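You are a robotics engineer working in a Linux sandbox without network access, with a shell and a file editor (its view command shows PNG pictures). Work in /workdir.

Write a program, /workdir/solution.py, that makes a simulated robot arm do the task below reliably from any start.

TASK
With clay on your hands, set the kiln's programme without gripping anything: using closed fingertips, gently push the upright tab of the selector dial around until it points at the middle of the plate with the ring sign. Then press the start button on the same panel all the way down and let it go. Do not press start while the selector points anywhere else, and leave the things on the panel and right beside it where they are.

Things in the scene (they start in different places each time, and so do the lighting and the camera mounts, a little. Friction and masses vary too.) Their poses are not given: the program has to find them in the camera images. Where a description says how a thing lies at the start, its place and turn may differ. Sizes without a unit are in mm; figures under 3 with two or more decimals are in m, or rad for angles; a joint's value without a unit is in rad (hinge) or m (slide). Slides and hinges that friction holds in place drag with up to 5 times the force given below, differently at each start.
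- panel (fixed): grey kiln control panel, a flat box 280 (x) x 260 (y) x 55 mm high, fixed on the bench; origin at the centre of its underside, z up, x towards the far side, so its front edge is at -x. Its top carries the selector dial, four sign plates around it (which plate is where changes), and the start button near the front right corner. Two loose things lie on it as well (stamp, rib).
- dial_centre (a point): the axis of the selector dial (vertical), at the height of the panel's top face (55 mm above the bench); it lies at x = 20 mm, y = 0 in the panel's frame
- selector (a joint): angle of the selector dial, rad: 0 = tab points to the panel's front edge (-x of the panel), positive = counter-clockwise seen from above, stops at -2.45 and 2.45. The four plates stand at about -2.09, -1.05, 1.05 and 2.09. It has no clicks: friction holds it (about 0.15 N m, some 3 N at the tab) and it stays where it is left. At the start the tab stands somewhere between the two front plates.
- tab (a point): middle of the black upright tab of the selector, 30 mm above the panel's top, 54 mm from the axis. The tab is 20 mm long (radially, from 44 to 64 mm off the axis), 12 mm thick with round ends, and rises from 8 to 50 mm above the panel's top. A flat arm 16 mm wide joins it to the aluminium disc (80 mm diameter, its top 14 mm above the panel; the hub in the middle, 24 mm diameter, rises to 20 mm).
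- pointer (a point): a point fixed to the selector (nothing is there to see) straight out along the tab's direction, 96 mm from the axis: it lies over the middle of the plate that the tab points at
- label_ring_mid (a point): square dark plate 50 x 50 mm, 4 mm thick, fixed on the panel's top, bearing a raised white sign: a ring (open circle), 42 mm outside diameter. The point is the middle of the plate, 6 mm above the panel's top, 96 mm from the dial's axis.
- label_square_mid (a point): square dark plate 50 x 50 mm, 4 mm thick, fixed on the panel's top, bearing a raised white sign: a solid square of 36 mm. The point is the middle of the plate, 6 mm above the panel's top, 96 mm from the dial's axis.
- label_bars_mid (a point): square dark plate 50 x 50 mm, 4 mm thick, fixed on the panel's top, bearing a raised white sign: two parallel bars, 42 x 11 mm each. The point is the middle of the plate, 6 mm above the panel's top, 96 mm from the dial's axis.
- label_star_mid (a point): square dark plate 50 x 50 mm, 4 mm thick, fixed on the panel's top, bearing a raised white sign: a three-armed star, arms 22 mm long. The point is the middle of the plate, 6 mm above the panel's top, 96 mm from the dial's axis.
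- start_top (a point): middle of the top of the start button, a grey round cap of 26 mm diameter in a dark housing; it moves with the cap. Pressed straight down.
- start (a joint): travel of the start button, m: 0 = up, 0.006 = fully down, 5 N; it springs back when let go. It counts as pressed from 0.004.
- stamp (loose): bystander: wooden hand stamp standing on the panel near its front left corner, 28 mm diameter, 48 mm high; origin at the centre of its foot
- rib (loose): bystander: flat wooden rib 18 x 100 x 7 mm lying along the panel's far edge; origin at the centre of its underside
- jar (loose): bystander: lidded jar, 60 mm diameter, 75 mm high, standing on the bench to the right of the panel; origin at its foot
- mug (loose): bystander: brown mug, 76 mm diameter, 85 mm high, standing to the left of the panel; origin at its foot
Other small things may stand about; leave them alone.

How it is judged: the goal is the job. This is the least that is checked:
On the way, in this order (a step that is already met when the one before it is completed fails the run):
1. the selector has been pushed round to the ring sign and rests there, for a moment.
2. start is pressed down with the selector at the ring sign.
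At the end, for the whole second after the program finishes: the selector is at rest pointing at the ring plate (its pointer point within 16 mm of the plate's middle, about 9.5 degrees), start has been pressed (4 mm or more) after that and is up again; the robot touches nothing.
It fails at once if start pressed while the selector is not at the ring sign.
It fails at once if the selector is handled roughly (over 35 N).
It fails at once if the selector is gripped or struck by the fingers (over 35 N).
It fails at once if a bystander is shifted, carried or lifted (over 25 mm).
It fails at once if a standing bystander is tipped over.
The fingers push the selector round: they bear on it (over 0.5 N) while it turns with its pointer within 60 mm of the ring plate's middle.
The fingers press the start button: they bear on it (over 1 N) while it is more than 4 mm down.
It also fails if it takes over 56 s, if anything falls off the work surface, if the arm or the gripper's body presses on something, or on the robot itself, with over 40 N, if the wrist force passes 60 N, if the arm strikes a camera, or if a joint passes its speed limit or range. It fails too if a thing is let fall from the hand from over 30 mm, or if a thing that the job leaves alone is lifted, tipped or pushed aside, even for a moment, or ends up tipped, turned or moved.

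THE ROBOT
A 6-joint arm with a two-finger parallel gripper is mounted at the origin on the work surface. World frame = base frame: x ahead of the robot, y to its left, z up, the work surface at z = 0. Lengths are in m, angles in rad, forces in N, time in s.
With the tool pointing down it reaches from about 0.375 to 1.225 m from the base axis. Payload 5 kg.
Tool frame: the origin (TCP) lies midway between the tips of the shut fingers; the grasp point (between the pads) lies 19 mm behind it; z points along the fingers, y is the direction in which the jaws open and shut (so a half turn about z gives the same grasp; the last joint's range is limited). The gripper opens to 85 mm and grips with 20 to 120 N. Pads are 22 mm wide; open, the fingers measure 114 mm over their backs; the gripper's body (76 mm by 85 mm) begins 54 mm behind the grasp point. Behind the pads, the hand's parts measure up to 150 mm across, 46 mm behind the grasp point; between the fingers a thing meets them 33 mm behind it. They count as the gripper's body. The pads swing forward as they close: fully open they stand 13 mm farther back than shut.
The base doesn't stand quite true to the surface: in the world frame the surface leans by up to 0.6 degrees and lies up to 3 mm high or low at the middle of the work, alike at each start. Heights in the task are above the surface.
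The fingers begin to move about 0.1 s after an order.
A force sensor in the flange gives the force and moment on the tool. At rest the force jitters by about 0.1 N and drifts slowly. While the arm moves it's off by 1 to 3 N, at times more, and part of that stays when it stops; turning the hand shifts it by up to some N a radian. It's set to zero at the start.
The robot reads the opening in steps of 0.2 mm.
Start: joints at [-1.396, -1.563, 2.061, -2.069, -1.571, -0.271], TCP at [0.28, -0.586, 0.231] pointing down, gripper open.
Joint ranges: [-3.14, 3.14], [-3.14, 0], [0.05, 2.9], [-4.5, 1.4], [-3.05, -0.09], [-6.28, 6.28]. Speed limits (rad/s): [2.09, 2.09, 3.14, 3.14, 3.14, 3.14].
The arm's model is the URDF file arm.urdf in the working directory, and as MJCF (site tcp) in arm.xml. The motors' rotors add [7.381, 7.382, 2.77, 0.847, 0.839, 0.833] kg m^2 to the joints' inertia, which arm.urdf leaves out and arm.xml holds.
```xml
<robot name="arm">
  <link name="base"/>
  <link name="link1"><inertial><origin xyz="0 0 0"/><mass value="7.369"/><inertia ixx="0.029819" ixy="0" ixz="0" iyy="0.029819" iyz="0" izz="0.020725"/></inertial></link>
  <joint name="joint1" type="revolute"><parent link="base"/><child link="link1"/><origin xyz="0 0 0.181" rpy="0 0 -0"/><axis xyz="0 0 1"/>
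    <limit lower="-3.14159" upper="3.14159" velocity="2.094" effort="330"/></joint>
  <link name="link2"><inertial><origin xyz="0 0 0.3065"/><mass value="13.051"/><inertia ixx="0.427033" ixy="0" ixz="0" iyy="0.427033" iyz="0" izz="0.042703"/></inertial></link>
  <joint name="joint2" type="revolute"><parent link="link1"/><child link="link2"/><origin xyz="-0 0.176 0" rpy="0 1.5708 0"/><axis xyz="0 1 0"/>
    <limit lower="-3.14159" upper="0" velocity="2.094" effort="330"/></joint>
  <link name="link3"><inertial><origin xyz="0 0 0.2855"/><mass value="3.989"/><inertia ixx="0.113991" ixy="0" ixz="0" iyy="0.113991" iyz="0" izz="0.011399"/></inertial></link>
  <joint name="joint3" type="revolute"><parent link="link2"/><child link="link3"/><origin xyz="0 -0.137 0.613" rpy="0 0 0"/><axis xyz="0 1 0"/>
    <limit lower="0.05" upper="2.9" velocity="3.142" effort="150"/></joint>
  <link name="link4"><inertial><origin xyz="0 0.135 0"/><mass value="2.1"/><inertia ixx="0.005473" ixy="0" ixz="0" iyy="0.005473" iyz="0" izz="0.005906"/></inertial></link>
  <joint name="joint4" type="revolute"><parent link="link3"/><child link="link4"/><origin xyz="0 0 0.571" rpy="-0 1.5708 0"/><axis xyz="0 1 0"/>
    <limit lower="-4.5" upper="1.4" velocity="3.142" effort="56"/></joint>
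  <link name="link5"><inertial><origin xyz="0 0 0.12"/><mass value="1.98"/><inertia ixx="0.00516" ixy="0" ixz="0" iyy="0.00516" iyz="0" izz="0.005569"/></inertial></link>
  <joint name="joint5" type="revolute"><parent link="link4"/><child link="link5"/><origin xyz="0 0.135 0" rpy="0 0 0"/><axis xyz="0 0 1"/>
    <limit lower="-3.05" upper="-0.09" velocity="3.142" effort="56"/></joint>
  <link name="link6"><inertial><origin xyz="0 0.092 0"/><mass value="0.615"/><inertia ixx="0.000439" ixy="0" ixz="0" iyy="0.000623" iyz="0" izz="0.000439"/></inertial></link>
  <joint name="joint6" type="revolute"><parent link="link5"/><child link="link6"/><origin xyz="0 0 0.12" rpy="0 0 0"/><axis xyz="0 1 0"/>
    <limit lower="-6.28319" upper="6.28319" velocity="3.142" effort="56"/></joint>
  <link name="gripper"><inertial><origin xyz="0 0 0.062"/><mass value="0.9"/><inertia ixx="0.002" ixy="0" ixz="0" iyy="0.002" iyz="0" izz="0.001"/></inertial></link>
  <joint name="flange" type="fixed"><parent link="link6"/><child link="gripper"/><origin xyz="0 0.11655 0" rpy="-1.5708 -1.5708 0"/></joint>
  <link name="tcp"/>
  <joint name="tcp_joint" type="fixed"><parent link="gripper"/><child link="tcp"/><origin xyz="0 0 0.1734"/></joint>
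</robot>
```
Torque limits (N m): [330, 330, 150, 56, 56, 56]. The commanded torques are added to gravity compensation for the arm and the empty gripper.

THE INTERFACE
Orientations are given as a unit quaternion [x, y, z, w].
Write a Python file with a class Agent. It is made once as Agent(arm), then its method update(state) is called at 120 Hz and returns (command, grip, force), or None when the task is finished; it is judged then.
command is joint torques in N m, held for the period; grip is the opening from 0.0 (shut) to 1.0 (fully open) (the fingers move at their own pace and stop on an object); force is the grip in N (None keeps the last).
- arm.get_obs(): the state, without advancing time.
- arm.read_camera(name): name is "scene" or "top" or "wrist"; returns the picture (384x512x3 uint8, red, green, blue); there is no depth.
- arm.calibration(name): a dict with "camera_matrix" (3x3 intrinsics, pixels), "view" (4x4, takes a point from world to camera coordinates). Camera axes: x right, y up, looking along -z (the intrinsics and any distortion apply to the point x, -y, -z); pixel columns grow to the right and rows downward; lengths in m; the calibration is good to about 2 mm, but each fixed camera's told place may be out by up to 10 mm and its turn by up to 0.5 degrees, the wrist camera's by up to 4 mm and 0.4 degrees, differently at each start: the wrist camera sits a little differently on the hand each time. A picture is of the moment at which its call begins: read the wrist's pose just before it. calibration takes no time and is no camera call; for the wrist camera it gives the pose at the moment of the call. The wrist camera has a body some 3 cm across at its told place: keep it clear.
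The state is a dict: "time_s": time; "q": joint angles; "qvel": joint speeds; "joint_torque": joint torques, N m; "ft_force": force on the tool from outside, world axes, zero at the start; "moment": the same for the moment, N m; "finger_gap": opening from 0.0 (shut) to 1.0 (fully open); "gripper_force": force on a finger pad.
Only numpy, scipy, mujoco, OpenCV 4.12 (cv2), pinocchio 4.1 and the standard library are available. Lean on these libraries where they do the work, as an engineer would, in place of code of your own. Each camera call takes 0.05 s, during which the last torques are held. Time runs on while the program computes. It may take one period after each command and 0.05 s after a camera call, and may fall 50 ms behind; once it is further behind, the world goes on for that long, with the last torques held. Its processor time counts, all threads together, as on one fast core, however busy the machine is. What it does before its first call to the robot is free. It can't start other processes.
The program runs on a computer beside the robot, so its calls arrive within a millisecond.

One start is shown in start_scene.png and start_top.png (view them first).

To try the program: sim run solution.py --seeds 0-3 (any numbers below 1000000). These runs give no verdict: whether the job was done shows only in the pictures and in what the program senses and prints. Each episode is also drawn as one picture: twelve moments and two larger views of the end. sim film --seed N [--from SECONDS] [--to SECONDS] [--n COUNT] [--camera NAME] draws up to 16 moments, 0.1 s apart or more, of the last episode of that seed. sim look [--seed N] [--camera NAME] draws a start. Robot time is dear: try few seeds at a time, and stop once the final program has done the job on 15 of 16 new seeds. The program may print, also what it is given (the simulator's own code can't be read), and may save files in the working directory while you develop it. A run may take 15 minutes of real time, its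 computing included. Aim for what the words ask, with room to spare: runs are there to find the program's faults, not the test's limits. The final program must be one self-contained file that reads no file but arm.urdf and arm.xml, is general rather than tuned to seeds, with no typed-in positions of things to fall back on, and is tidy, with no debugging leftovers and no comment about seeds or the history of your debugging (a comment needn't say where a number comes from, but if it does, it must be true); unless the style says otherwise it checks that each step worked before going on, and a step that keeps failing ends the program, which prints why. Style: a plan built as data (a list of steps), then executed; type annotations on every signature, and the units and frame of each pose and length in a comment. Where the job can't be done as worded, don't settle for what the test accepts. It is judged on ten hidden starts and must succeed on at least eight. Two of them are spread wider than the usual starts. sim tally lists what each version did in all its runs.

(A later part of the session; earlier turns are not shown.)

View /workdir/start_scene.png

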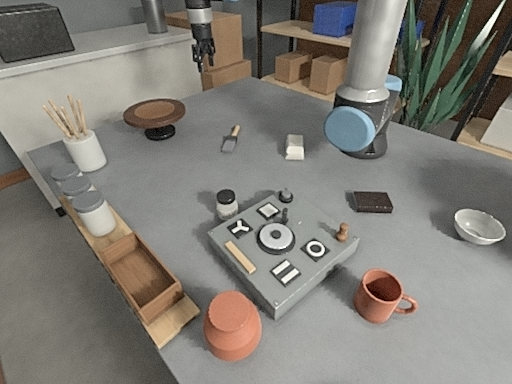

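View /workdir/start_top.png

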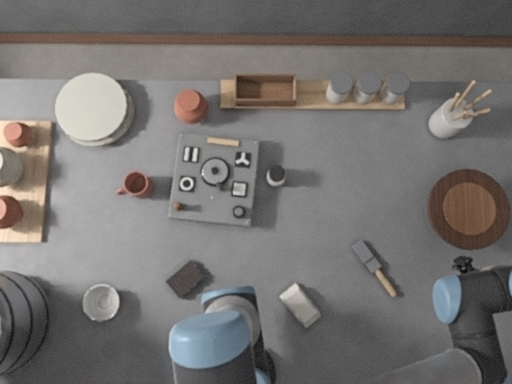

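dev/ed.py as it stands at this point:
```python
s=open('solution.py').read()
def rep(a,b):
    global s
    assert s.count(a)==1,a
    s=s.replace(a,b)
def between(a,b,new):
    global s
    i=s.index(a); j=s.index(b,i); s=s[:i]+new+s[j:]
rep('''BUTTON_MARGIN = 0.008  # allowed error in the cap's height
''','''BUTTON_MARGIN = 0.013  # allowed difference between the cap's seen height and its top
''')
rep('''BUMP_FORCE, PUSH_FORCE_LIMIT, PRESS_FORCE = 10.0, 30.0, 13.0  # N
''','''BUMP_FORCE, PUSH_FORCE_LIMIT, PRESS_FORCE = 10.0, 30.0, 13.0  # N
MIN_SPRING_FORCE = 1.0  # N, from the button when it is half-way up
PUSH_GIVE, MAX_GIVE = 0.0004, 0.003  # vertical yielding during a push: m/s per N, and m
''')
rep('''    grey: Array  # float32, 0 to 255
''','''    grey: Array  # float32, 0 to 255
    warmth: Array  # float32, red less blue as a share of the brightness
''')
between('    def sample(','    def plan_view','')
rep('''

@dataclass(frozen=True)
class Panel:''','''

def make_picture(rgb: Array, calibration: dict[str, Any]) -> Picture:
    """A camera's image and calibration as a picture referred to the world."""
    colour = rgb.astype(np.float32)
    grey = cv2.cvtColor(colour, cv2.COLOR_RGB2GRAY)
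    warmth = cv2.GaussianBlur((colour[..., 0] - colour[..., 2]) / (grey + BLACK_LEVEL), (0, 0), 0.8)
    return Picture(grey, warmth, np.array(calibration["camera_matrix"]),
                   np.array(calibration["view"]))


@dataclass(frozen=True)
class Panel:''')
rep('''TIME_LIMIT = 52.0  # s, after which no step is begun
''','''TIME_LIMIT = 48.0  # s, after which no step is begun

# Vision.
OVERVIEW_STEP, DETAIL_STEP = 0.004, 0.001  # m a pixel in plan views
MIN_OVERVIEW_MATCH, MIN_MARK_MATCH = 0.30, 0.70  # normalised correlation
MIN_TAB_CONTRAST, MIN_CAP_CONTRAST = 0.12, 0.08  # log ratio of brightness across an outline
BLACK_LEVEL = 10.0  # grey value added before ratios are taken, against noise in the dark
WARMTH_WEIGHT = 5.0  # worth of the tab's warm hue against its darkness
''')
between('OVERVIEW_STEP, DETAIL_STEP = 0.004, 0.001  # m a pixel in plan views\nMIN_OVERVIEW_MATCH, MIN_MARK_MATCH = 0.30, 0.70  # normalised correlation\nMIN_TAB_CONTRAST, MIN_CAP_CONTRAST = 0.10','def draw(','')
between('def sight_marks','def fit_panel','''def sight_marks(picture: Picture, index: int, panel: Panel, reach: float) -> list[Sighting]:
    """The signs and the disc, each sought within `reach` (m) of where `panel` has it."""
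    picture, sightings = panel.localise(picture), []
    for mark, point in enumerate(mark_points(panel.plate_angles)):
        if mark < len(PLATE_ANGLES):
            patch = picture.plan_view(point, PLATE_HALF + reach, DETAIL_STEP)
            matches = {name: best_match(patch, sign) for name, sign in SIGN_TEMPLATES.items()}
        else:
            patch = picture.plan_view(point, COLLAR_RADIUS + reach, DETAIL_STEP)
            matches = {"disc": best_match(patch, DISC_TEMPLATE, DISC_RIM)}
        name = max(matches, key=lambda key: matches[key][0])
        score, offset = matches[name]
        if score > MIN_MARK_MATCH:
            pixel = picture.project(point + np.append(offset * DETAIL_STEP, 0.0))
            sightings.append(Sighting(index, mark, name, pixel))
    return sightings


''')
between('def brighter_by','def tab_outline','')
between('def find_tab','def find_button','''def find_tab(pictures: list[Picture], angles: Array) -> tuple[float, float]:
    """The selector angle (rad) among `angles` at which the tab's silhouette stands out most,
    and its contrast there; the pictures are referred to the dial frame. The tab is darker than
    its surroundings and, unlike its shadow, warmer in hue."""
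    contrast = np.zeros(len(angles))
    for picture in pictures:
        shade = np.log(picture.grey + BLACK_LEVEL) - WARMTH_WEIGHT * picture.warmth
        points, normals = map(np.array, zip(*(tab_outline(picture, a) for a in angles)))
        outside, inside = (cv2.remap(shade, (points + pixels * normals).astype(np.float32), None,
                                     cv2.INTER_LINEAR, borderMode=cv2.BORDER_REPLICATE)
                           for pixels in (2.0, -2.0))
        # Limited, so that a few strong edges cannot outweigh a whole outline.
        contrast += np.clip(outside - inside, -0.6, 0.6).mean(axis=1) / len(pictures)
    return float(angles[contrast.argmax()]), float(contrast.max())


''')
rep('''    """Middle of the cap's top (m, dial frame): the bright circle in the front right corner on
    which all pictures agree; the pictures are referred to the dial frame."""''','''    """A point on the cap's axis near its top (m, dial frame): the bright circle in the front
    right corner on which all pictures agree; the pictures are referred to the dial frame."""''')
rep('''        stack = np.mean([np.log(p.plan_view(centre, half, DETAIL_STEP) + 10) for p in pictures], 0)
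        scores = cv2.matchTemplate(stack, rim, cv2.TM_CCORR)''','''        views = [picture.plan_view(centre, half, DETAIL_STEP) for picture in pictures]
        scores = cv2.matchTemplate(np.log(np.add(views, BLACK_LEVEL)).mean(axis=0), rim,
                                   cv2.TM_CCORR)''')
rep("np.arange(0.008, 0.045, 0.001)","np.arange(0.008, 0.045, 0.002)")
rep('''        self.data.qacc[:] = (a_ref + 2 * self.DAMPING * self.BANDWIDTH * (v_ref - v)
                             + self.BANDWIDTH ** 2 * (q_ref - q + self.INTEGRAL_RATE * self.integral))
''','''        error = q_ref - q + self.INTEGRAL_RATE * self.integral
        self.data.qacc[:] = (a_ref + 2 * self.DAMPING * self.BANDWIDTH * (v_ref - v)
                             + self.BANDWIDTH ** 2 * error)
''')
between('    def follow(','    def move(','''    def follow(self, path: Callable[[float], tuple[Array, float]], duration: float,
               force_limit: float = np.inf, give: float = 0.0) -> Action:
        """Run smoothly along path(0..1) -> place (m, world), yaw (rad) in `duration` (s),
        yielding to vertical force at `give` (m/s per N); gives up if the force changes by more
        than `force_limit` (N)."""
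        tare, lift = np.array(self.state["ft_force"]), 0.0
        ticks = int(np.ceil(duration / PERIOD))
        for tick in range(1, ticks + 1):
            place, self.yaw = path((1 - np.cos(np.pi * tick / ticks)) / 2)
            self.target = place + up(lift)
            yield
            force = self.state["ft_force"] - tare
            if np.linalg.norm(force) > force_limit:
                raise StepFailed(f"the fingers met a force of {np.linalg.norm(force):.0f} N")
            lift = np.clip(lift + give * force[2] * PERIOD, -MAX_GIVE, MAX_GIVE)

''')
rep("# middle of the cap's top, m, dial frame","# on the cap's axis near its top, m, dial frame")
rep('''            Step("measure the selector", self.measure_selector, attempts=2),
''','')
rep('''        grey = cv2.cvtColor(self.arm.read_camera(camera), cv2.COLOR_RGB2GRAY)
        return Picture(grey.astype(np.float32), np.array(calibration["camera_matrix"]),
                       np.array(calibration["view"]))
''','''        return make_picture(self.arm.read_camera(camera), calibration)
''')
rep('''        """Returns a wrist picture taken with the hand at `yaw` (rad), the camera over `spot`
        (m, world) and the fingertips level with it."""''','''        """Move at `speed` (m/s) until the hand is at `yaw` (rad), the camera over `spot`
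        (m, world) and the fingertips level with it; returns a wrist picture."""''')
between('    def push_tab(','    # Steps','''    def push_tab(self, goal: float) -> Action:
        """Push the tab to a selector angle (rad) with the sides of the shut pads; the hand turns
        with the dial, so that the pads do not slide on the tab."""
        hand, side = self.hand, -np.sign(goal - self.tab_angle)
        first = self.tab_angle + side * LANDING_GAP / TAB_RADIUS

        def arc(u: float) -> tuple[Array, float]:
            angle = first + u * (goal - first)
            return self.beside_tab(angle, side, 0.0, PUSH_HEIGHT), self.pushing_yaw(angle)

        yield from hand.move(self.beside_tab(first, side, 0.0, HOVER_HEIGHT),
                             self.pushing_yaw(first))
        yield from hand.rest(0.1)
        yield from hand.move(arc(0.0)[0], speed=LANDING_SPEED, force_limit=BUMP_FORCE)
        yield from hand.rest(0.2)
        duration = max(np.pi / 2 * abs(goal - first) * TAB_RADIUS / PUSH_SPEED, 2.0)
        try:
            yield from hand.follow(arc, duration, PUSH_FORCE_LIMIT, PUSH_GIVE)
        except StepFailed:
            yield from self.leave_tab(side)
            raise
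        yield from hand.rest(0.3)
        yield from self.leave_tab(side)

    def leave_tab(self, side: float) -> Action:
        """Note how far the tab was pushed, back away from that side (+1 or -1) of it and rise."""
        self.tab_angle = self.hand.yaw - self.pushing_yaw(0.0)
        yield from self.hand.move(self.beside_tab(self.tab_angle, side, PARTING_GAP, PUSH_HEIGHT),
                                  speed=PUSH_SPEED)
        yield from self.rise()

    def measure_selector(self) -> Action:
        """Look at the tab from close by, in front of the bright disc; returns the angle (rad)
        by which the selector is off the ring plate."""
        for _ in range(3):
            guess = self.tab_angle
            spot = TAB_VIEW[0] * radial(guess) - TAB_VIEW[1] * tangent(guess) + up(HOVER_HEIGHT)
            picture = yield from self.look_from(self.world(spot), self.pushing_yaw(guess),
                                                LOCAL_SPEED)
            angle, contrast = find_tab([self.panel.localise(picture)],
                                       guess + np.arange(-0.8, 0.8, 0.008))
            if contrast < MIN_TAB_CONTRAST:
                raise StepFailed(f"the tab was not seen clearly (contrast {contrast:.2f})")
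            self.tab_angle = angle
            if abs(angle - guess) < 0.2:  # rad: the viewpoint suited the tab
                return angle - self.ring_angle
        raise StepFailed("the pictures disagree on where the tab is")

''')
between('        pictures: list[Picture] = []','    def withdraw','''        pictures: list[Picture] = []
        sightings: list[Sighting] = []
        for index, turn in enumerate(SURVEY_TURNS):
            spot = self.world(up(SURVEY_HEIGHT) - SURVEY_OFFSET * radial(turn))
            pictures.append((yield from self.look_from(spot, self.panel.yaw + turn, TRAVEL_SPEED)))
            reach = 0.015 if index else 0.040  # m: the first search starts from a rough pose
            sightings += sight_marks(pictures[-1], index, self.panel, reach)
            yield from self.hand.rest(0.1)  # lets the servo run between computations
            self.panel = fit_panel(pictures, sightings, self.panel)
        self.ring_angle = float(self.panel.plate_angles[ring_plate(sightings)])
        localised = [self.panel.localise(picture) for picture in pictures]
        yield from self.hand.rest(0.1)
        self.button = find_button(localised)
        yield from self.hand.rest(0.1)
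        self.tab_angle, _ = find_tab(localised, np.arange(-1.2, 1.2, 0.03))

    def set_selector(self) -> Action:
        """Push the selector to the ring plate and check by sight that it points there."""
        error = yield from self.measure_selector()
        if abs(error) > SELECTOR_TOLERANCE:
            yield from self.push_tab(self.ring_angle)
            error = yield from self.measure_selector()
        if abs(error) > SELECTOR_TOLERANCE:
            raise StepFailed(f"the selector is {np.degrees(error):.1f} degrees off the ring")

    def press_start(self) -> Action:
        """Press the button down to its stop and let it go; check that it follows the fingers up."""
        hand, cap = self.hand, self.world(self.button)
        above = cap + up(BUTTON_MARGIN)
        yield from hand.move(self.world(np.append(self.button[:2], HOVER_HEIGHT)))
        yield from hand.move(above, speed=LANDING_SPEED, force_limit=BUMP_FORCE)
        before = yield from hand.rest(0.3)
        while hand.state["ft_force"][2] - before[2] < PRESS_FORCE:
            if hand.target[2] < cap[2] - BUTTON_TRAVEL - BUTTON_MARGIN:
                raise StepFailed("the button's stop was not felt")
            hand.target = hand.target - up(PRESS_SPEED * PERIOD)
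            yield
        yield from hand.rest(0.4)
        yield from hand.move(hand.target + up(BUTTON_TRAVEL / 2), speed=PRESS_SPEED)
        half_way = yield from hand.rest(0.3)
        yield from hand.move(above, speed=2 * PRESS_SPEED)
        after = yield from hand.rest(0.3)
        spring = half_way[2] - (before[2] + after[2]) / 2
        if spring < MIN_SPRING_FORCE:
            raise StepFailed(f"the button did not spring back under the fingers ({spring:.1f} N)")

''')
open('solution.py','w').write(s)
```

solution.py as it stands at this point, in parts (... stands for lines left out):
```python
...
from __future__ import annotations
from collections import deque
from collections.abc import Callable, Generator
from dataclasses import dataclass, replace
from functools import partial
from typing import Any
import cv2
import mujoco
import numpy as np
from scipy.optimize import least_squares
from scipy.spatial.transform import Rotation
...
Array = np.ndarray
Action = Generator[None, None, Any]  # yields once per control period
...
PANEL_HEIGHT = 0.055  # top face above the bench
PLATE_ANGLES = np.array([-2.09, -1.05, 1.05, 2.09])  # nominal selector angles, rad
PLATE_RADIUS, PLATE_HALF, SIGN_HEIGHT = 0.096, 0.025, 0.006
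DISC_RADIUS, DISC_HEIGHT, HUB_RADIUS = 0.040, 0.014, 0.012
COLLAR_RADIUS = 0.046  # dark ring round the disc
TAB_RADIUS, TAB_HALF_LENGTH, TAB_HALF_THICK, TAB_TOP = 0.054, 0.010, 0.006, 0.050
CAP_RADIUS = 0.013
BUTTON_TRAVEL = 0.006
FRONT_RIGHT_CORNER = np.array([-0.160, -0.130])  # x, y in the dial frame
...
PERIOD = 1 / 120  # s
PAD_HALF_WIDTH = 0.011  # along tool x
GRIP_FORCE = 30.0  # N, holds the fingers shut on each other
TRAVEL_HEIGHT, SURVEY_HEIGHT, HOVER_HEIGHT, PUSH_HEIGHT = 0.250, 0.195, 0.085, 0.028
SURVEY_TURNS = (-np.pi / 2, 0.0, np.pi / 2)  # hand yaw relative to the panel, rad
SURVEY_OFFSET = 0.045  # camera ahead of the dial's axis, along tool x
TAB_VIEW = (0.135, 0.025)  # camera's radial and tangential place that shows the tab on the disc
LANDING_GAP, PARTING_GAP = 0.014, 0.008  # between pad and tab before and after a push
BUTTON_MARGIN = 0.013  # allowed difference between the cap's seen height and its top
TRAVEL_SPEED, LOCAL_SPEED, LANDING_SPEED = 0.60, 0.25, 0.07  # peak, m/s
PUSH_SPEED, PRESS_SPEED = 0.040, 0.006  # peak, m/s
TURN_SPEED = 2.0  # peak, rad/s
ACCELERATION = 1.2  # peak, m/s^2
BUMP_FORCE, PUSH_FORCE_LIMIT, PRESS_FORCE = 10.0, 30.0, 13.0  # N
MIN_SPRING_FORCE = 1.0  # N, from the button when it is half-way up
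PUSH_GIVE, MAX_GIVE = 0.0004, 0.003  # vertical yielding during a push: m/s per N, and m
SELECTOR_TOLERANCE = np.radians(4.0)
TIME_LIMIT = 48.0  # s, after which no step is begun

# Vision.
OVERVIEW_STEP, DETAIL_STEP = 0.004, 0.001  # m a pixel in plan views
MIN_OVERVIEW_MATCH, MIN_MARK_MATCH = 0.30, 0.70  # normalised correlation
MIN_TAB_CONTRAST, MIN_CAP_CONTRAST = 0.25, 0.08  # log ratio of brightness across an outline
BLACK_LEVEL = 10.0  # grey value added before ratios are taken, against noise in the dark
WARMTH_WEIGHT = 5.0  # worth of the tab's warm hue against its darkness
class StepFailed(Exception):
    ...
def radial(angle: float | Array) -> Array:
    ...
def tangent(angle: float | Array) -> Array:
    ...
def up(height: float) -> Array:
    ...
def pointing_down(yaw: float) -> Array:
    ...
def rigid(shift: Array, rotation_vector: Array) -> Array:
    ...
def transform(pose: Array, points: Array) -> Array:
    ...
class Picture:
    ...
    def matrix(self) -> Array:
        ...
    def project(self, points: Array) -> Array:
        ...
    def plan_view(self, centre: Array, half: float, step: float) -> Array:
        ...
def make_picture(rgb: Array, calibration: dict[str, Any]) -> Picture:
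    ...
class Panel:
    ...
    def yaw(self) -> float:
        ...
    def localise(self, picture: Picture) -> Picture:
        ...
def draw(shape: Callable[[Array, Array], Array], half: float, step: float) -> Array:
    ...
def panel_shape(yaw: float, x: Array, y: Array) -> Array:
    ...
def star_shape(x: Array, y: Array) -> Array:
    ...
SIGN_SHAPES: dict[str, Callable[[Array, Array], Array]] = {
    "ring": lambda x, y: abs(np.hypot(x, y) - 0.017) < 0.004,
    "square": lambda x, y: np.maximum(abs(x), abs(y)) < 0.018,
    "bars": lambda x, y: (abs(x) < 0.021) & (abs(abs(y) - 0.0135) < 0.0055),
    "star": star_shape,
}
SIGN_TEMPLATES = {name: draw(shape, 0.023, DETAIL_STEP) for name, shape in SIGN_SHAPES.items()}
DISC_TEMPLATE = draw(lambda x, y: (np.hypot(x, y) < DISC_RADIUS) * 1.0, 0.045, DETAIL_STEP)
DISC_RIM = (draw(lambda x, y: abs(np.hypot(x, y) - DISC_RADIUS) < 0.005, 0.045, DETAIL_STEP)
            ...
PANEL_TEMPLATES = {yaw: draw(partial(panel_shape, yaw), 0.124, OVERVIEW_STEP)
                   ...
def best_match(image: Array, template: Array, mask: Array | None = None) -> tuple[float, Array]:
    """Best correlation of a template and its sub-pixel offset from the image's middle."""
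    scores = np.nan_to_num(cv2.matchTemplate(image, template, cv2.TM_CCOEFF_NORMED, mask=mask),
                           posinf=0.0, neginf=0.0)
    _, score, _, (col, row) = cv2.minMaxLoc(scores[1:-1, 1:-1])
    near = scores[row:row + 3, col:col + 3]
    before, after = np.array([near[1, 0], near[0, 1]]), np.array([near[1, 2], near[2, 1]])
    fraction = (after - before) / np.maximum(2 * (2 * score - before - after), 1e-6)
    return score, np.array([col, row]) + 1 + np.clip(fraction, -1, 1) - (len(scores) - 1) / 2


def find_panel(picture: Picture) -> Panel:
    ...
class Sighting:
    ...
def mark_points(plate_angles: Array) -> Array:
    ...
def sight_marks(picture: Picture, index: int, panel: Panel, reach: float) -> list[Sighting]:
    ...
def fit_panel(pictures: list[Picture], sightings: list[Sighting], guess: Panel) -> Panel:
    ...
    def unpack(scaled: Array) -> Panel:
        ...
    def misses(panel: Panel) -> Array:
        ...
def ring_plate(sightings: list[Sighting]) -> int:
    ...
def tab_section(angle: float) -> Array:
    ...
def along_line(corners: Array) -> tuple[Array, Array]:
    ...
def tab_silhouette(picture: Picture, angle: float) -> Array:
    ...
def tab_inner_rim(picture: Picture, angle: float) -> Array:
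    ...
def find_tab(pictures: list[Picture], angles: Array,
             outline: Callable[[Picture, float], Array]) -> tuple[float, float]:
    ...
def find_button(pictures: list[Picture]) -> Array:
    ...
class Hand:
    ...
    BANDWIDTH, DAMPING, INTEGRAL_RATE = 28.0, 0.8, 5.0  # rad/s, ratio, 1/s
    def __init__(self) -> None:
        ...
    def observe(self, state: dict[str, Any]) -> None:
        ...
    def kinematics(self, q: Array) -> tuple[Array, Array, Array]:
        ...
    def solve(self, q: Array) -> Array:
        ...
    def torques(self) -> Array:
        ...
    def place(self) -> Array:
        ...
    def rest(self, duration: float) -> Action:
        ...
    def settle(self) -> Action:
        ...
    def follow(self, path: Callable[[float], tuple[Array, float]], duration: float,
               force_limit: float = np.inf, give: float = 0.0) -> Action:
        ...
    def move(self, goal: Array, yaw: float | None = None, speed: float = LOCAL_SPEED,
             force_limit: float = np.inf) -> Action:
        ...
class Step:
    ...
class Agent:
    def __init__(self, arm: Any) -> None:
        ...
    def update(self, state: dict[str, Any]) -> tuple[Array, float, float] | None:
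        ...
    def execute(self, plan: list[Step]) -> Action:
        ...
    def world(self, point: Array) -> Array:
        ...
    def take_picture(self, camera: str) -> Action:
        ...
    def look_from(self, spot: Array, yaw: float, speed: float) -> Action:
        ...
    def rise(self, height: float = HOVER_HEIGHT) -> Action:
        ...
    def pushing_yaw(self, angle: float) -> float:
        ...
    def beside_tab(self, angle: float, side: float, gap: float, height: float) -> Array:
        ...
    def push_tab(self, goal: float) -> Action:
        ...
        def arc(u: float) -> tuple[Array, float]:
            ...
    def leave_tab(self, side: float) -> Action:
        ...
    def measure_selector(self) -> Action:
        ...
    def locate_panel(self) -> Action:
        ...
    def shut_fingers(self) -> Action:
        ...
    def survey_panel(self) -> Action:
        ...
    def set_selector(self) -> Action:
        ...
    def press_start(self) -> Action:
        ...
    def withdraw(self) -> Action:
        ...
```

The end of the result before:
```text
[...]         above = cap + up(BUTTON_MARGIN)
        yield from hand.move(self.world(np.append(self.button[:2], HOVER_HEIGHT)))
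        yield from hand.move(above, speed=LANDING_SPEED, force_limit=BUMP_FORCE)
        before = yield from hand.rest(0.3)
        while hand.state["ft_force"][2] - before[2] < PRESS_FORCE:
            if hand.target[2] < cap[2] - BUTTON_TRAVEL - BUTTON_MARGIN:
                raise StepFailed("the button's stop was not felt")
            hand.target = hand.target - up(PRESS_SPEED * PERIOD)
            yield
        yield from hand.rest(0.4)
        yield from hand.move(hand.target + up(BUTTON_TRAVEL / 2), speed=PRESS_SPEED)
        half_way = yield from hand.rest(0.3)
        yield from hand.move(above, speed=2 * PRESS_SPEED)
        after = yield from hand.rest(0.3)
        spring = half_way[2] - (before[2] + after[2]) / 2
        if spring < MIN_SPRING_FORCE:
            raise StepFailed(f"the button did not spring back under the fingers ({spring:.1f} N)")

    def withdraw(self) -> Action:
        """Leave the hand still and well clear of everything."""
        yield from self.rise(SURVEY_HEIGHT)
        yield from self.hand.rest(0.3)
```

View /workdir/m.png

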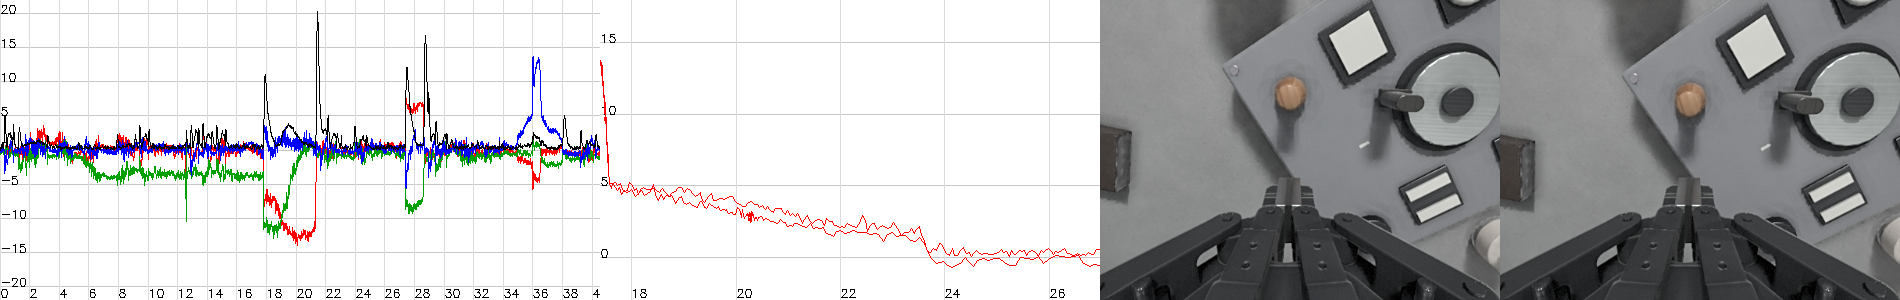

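```bash
cd /workdir; cat > dev/ed4.py <<'E'
exec(open('dev/ed.py').read().split("rep('''BUTTON_MARGIN")[0])
between("    @property\n    def place","    def rest(","")
rep("TIME_LIMIT = 48.0","TIME_LIMIT = 45.0")
rep("np.radians(4.0)\n","np.radians(4.0)  # rad\n")
rep("its sub-pixel offset from the image's middle.","its offset (pixels) from the image's middle.")
open('solution.py','w').write(s)
E
python3 dev/ed4.py; sim run solution.py --seeds 100-107
```

```text
seed 100: ran (28.67 s, 0.19 s of it while the program computed)
  peaks (forces smoothed over 0.04 s; joint_speed as a share of its limit): {'wrist_N': 13.72, 'joint_speed': 0.65}
  printed:
    Done: start was pressed with the selector 0.9 degrees off the ring.
seed 101: ran (30.7 s, 0.11 s of it while the program computed)
  peaks (forces smoothed over 0.04 s; joint_speed as a share of its limit): {'wrist_N': 13.84, 'joint_speed': 0.66}
  printed:
    Done: start was pressed with the selector -0.5 degrees off the ring.
seed 102: ran (30.08 s, 0.27 s of it while the program computed)
  peaks (forces smoothed over 0.04 s; joint_speed as a share of its limit): {'wrist_N': 14.15, 'joint_speed': 0.67}
  printed:
    Done: start was pressed with the selector -0.5 degrees off the ring.
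seed 103: ran (29.47 s, 0.23 s of it while the program computed)
  peaks (forces smoothed over 0.04 s; joint_speed as a share of its limit): {'wrist_N': 14.5, 'joint_speed': 0.68}
  printed:
    Done: start was pressed with the selector 0.0 degrees off the ring.
seed 104: ran (26.05 s)
  peaks (forces smoothed over 0.04 s; joint_speed as a share of its limit): {'wrist_N': 14.0, 'joint_speed': 0.66}
  printed:
    Done: start was pressed with the selector 0.5 degrees off the ring.
seed 105: ran (26.96 s)
  peaks (forces smoothed over 0.04 s; joint_speed as a share of its limit): {'wrist_N': 15.76, 'joint_speed': 0.66}
  printed:
    Done: start was pressed with the selector 0.0 degrees off the ring.
seed 106: ran (28.92 s)
  peaks (forces smoothed over 0.04 s; joint_speed as a share of its limit): {'wrist_N': 14.67, 'joint_speed': 0.66}
  printed:
    Done: start was pressed with the selector 0.9 degrees off the ring.
seed 107: ran (30.1 s)
  peaks (forces smoothed over 0.04 s; joint_speed as a share of its limit): {'wrist_N': 12.9, 'joint_speed': 0.65}
  printed:
    Done: start was pressed with the selector 0.5 degrees off the ring.
seed 100 drawn, picture: /workdir/pics/film_23_100.png
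seed 101 drawn, picture: /workdir/pics/film_23_101.png
seed 102 drawn, picture: /workdir/pics/film_23_102.png
seed 103 drawn, picture: /workdir/pics/film_23_103.png
seed 104 drawn, picture: /workdir/pics/film_23_104.png
seed 105 drawn, picture: /workdir/pics/film_23_105.png
seed 106 drawn, picture: /workdir/pics/film_23_106.png
seed 107 drawn, picture: /workdir/pics/film_23_107.png
8 run
```

```bash
cd /workdir; sim run solution.py --seeds 108-115; sim tally solution.py; python3 -c "
import cv2,glob,numpy as np
for k in (0,1):
    T=[]
    for s in range(100+8*k,108+8*k):
        im=cv2.imread(glob.glob(f'pics/film_*_{s}.png')[0])
        a=np.vstack([im[:225,:300],im[450:675,900:]]); T.append(np.hstack([a,im[675:,600:]]))
    cv2.imwrite(f'dev/end{k}.png',np.vstack([np.hstack(T[i:i+2]) for i in range(0,8,2)]))"
```

View /workdir/dev/end0.png

View /workdir/dev/end1.png

```text
seed 108: ran (27.87 s)
  peaks (forces smoothed over 0.04 s; joint_speed as a share of its limit): {'wrist_N': 12.92, 'joint_speed': 0.66}
  printed:
    Done: start was pressed with the selector 1.4 degrees off the ring.
seed 109: ran (31.11 s)
  peaks (forces smoothed over 0.04 s; joint_speed as a share of its limit): {'wrist_N': 14.55, 'joint_speed': 0.65}
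  printed:
    Done: start was pressed with the selector 0.0 degrees off the ring.
seed 110: ran (30.62 s)
  peaks (forces smoothed over 0.04 s; joint_speed as a share of its limit): {'wrist_N': 15.41, 'joint_speed': 0.65}
  printed:
    Done: start was pressed with the selector 0.5 degrees off the ring.
seed 111: ran (26.31 s)
  peaks (forces smoothed over 0.04 s; joint_speed as a share of its limit): {'wrist_N': 14.46, 'joint_speed': 0.66}
  printed:
    Done: start was pressed with the selector 0.5 degrees off the ring.
seed 112: ran (27.94 s)
  peaks (forces smoothed over 0.04 s; joint_speed as a share of its limit): {'wrist_N': 13.28, 'joint_speed': 0.66}
  printed:
    Done: start was pressed with the selector 0.0 degrees off the ring.
seed 113: ran (29.02 s)
  peaks (forces smoothed over 0.04 s; joint_speed as a share of its limit): {'wrist_N': 17.35, 'joint_speed': 0.67}
  printed:
    Done: start was pressed with the selector 0.5 degrees off the ring.
seed 114: ran (28.47 s)
  peaks (forces smoothed over 0.04 s; joint_speed as a share of its limit): {'wrist_N': 16.22, 'joint_speed': 0.65}
  printed:
    Done: start was pressed with the selector 0.5 degrees off the ring.
seed 115: ran (26.46 s)
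  peaks (forces smoothed over 0.04 s; joint_speed as a share of its limit): {'wrist_N': 14.04, 'joint_speed': 0.67}
  printed:
    Done: start was pressed with the selector 0.9 degrees off the ring.
seed 108 drawn, picture: /workdir/pics/film_31_108.png
seed 109 drawn, picture: /workdir/pics/film_31_109.png
seed 110 drawn, picture: /workdir/pics/film_31_110.png
seed 111 drawn, picture: /workdir/pics/film_31_111.png
seed 112 drawn, picture: /workdir/pics/film_31_112.png
seed 113 drawn, picture: /workdir/pics/film_31_113.png
seed 114 drawn, picture: /workdir/pics/film_31_114.png
seed 115 drawn, picture: /workdir/pics/film_31_115.png
8 run
version 1, dev/probe0.py: 1 runs, on seeds 0; peak wrist force 0 N, highest fall 0 mm, largest shift of a thing to be left alone 0 mm
version 2, dev/probe1.py: 3 runs, on seeds 0-2; peak wrist force 2 N, highest fall 0 mm, largest shift of a thing to be left alone 0 mm
version 3, dev/logged.py: 4 runs, on seeds 0-3; peak wrist force 15 N, highest fall 0 mm, largest shift of a thing to be left alone 0 mm
version 4, dev/logged.py: 6 runs, on seeds 1,4-8; peak wrist force 17 N, highest fall 0 mm, largest shift of a thing to be left alone 0 mm
version 5, dev/faults.py: 1 runs, on seeds 5; peak wrist force 14 N, highest fall 0 mm, largest shift of a thing to be left alone 0 mm
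version 6, solution.py as it stands: 16 runs, on seeds 100-115; peak wrist force 17 N, highest fall 0 mm, largest shift of a thing to be left alone 0 mm
```

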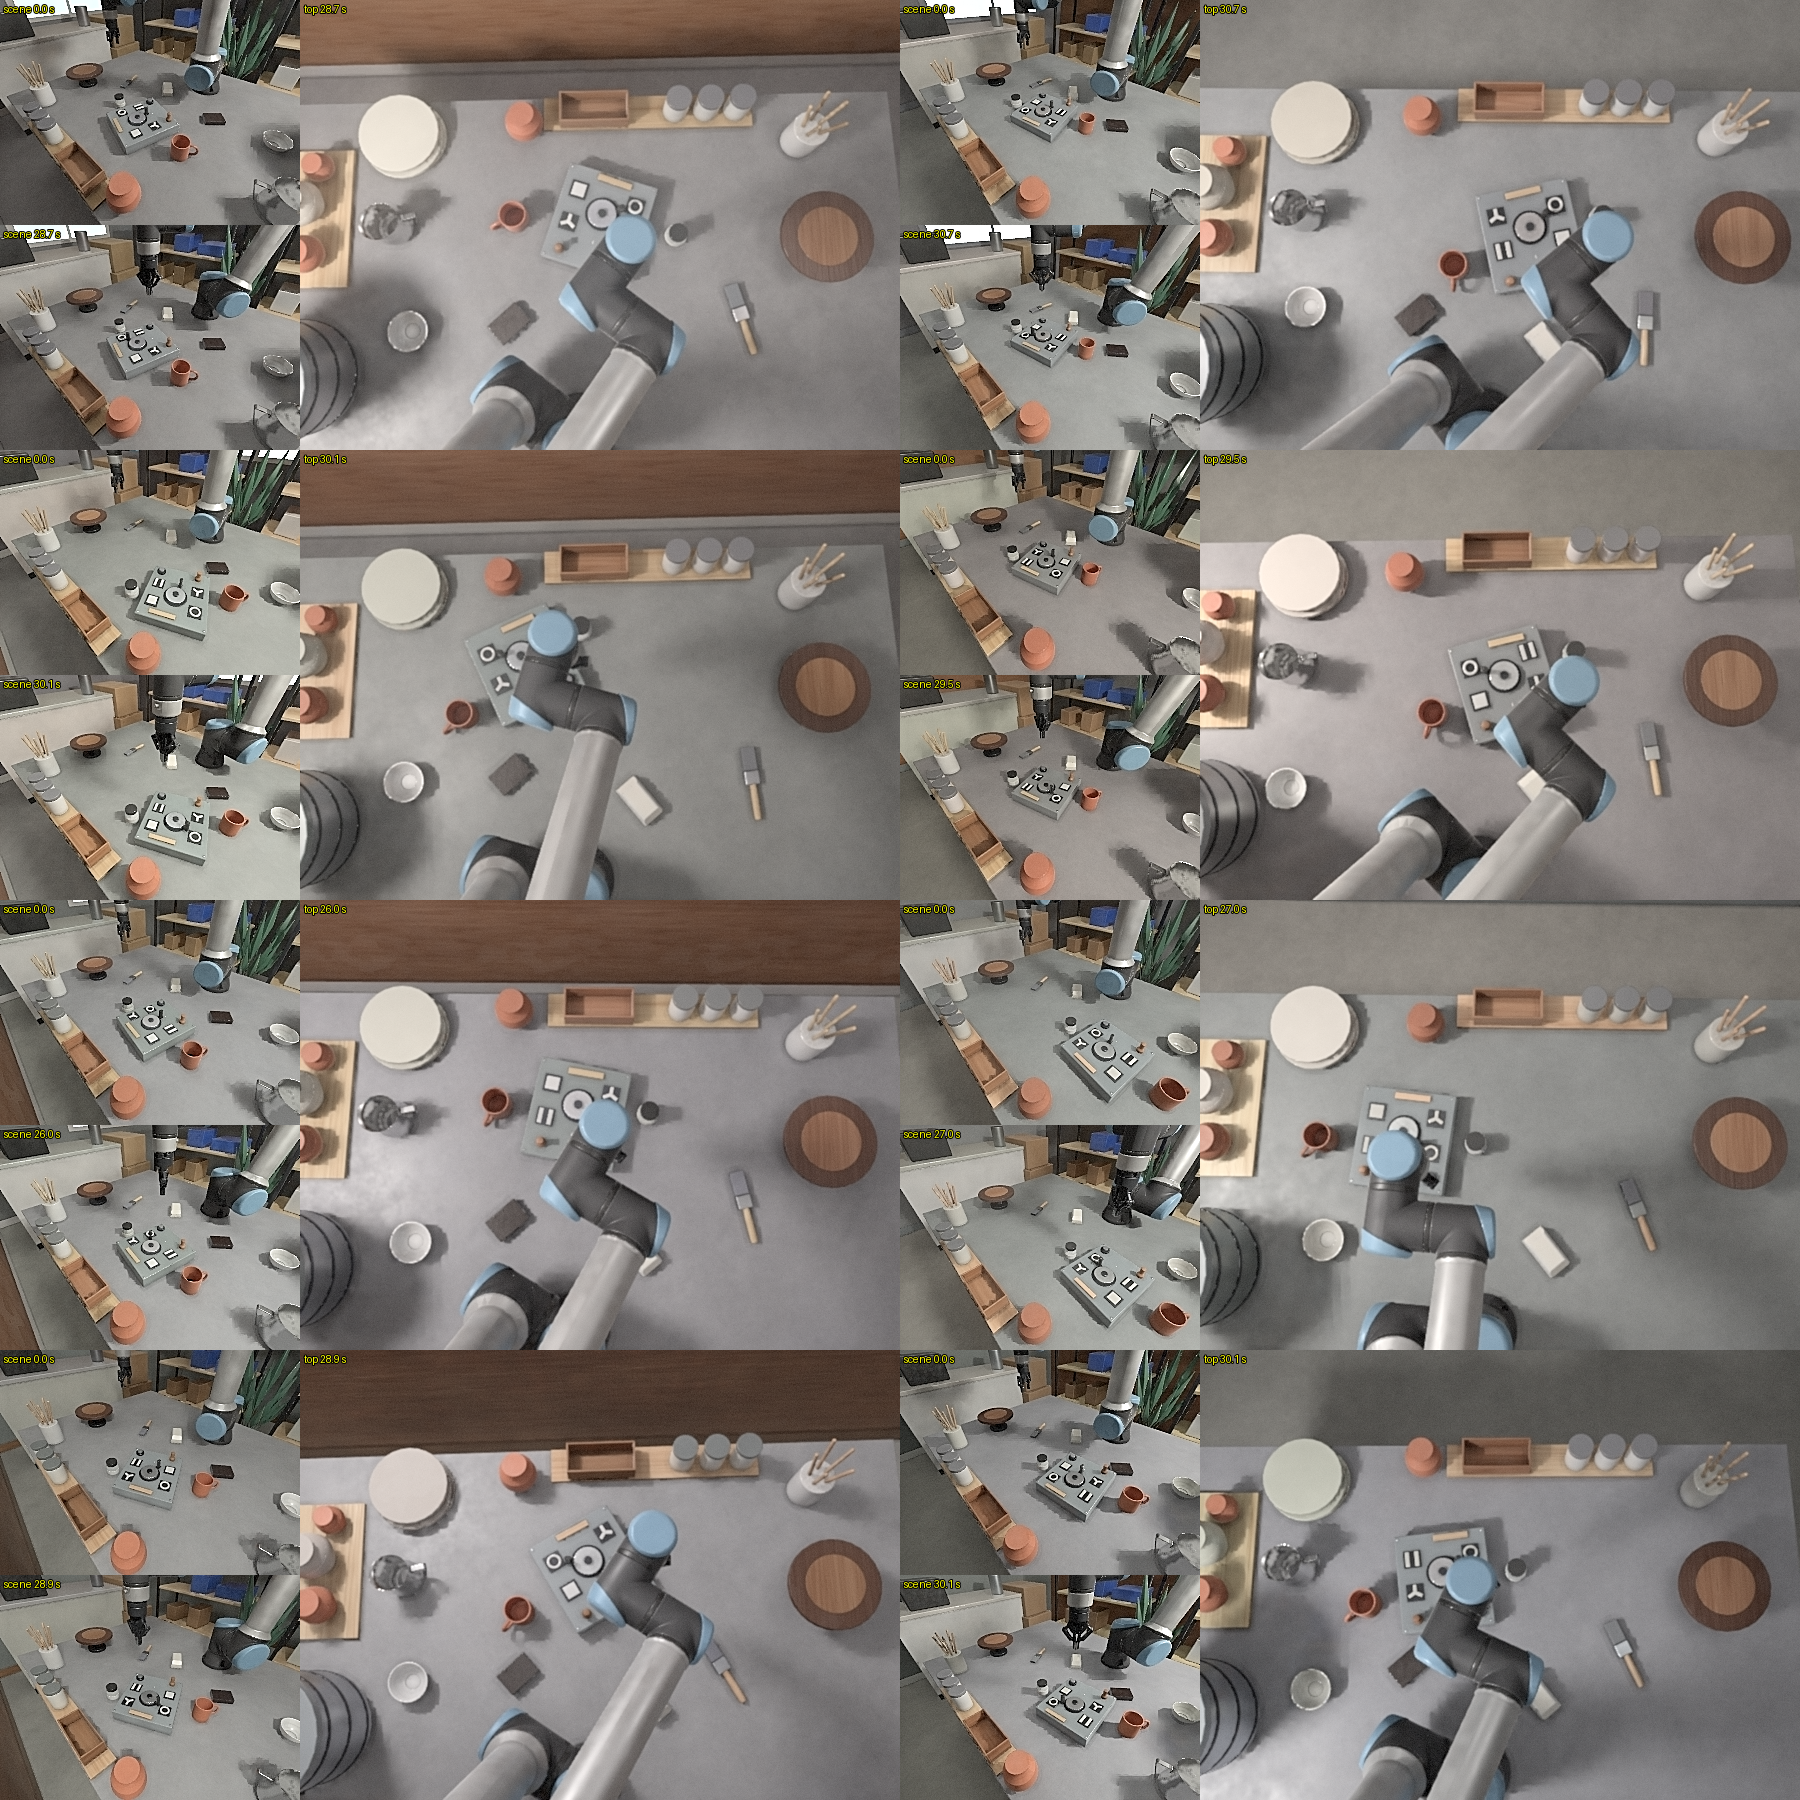

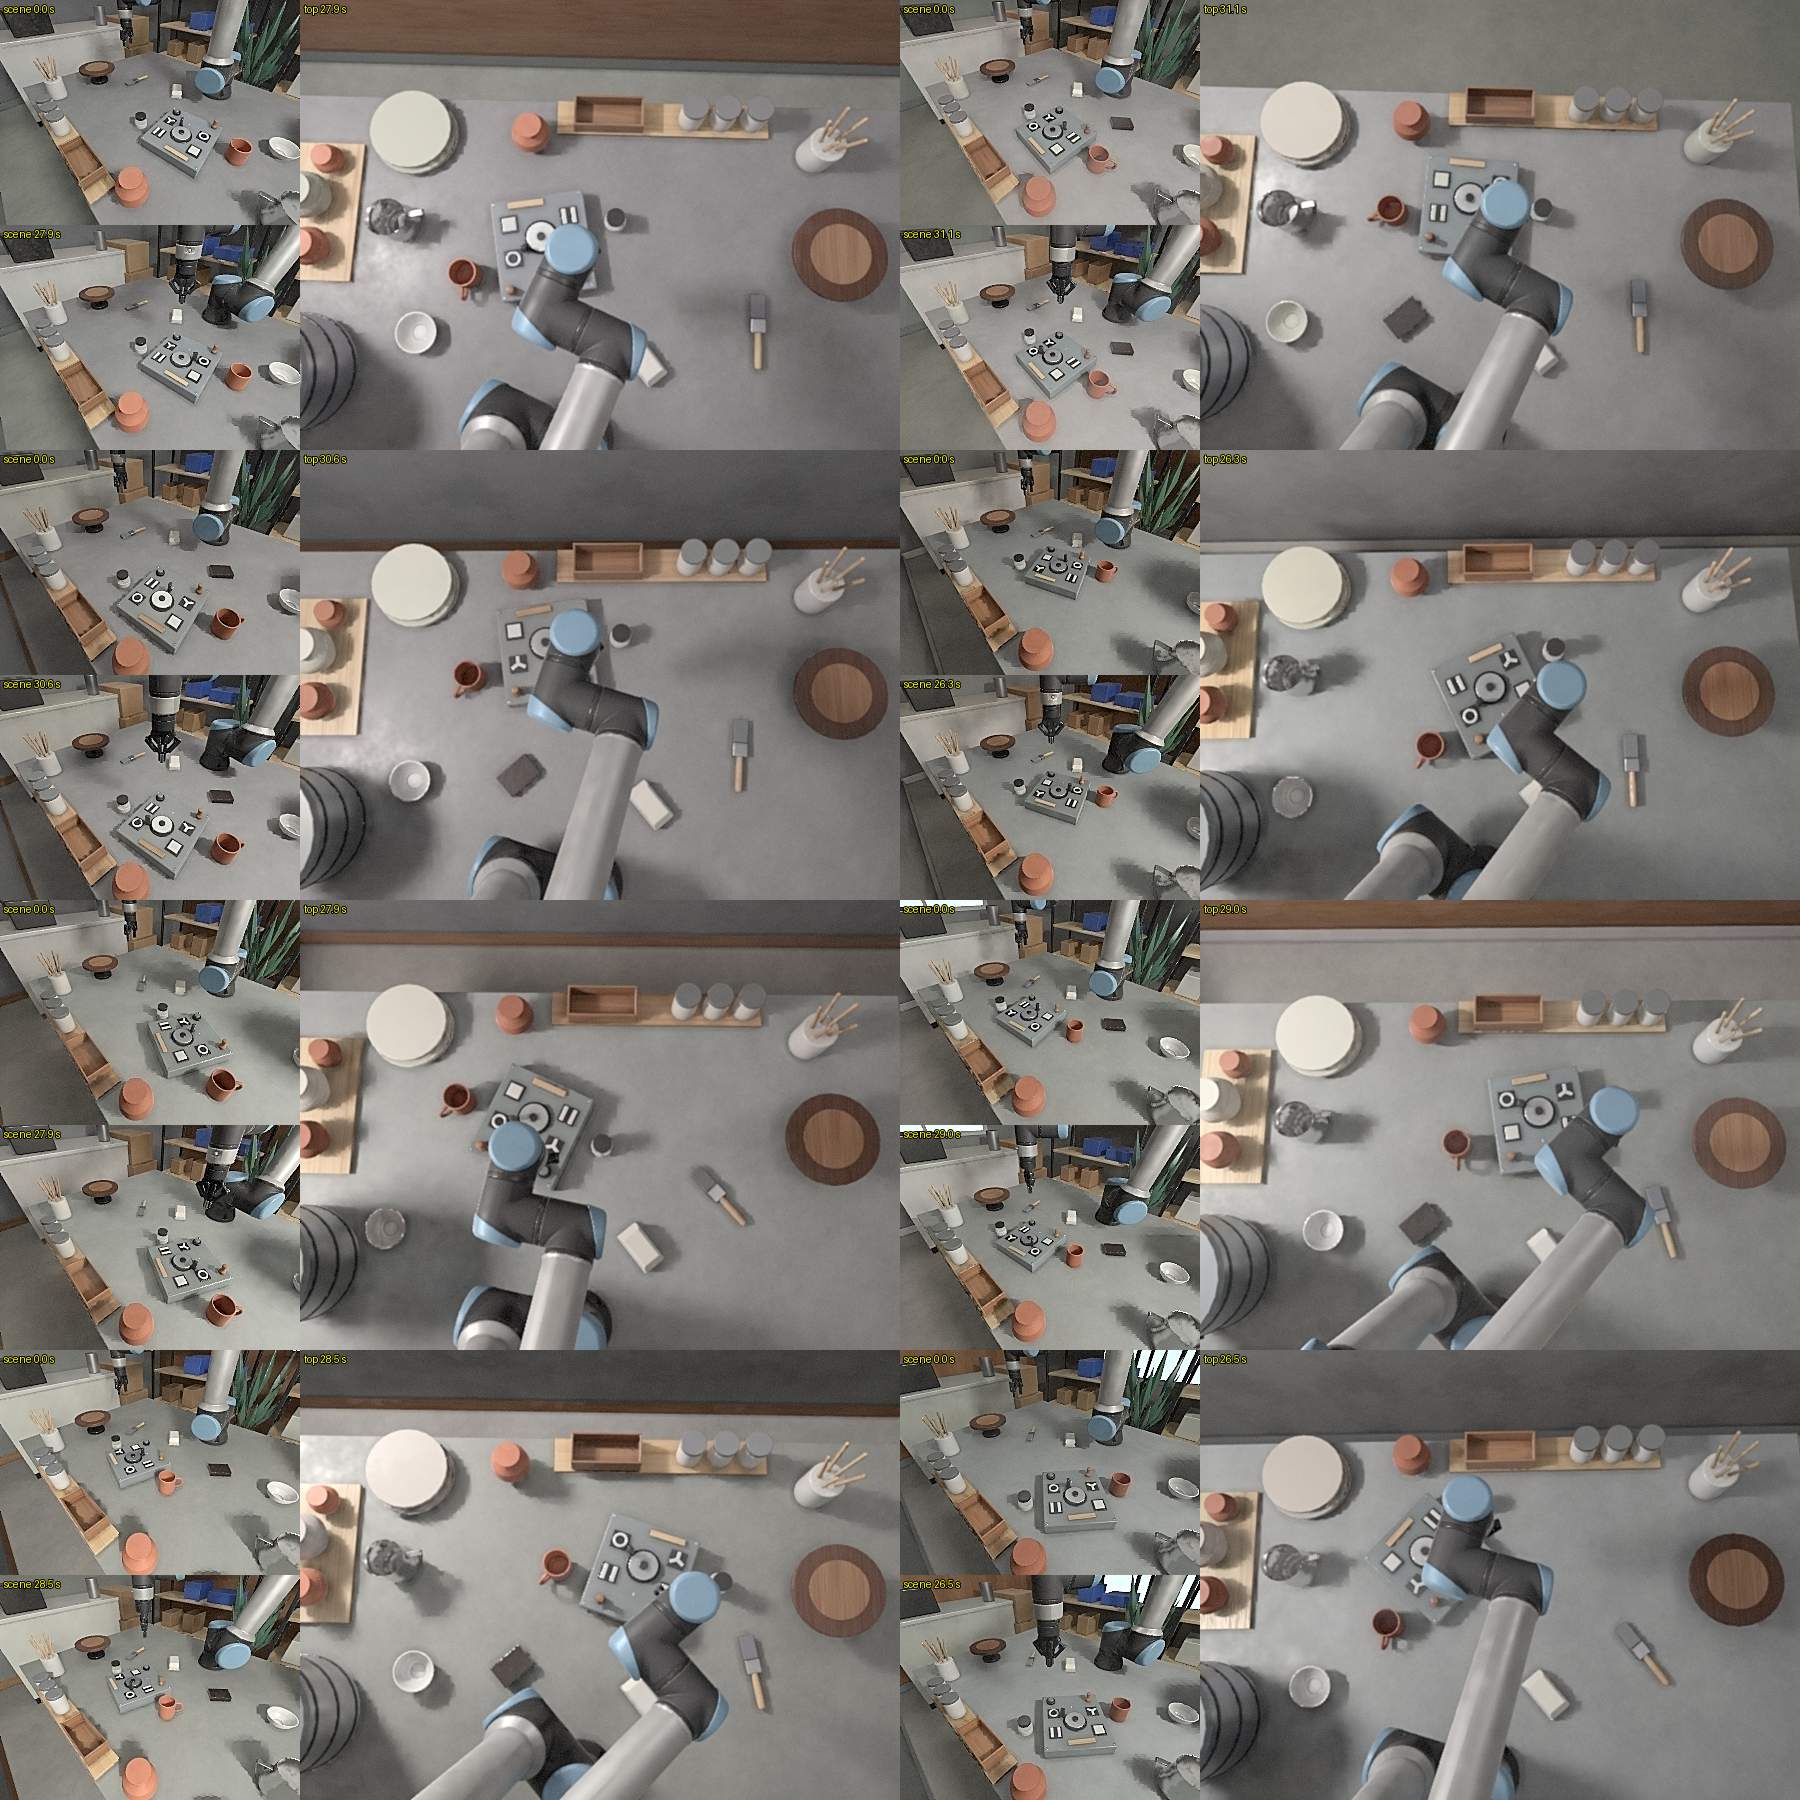

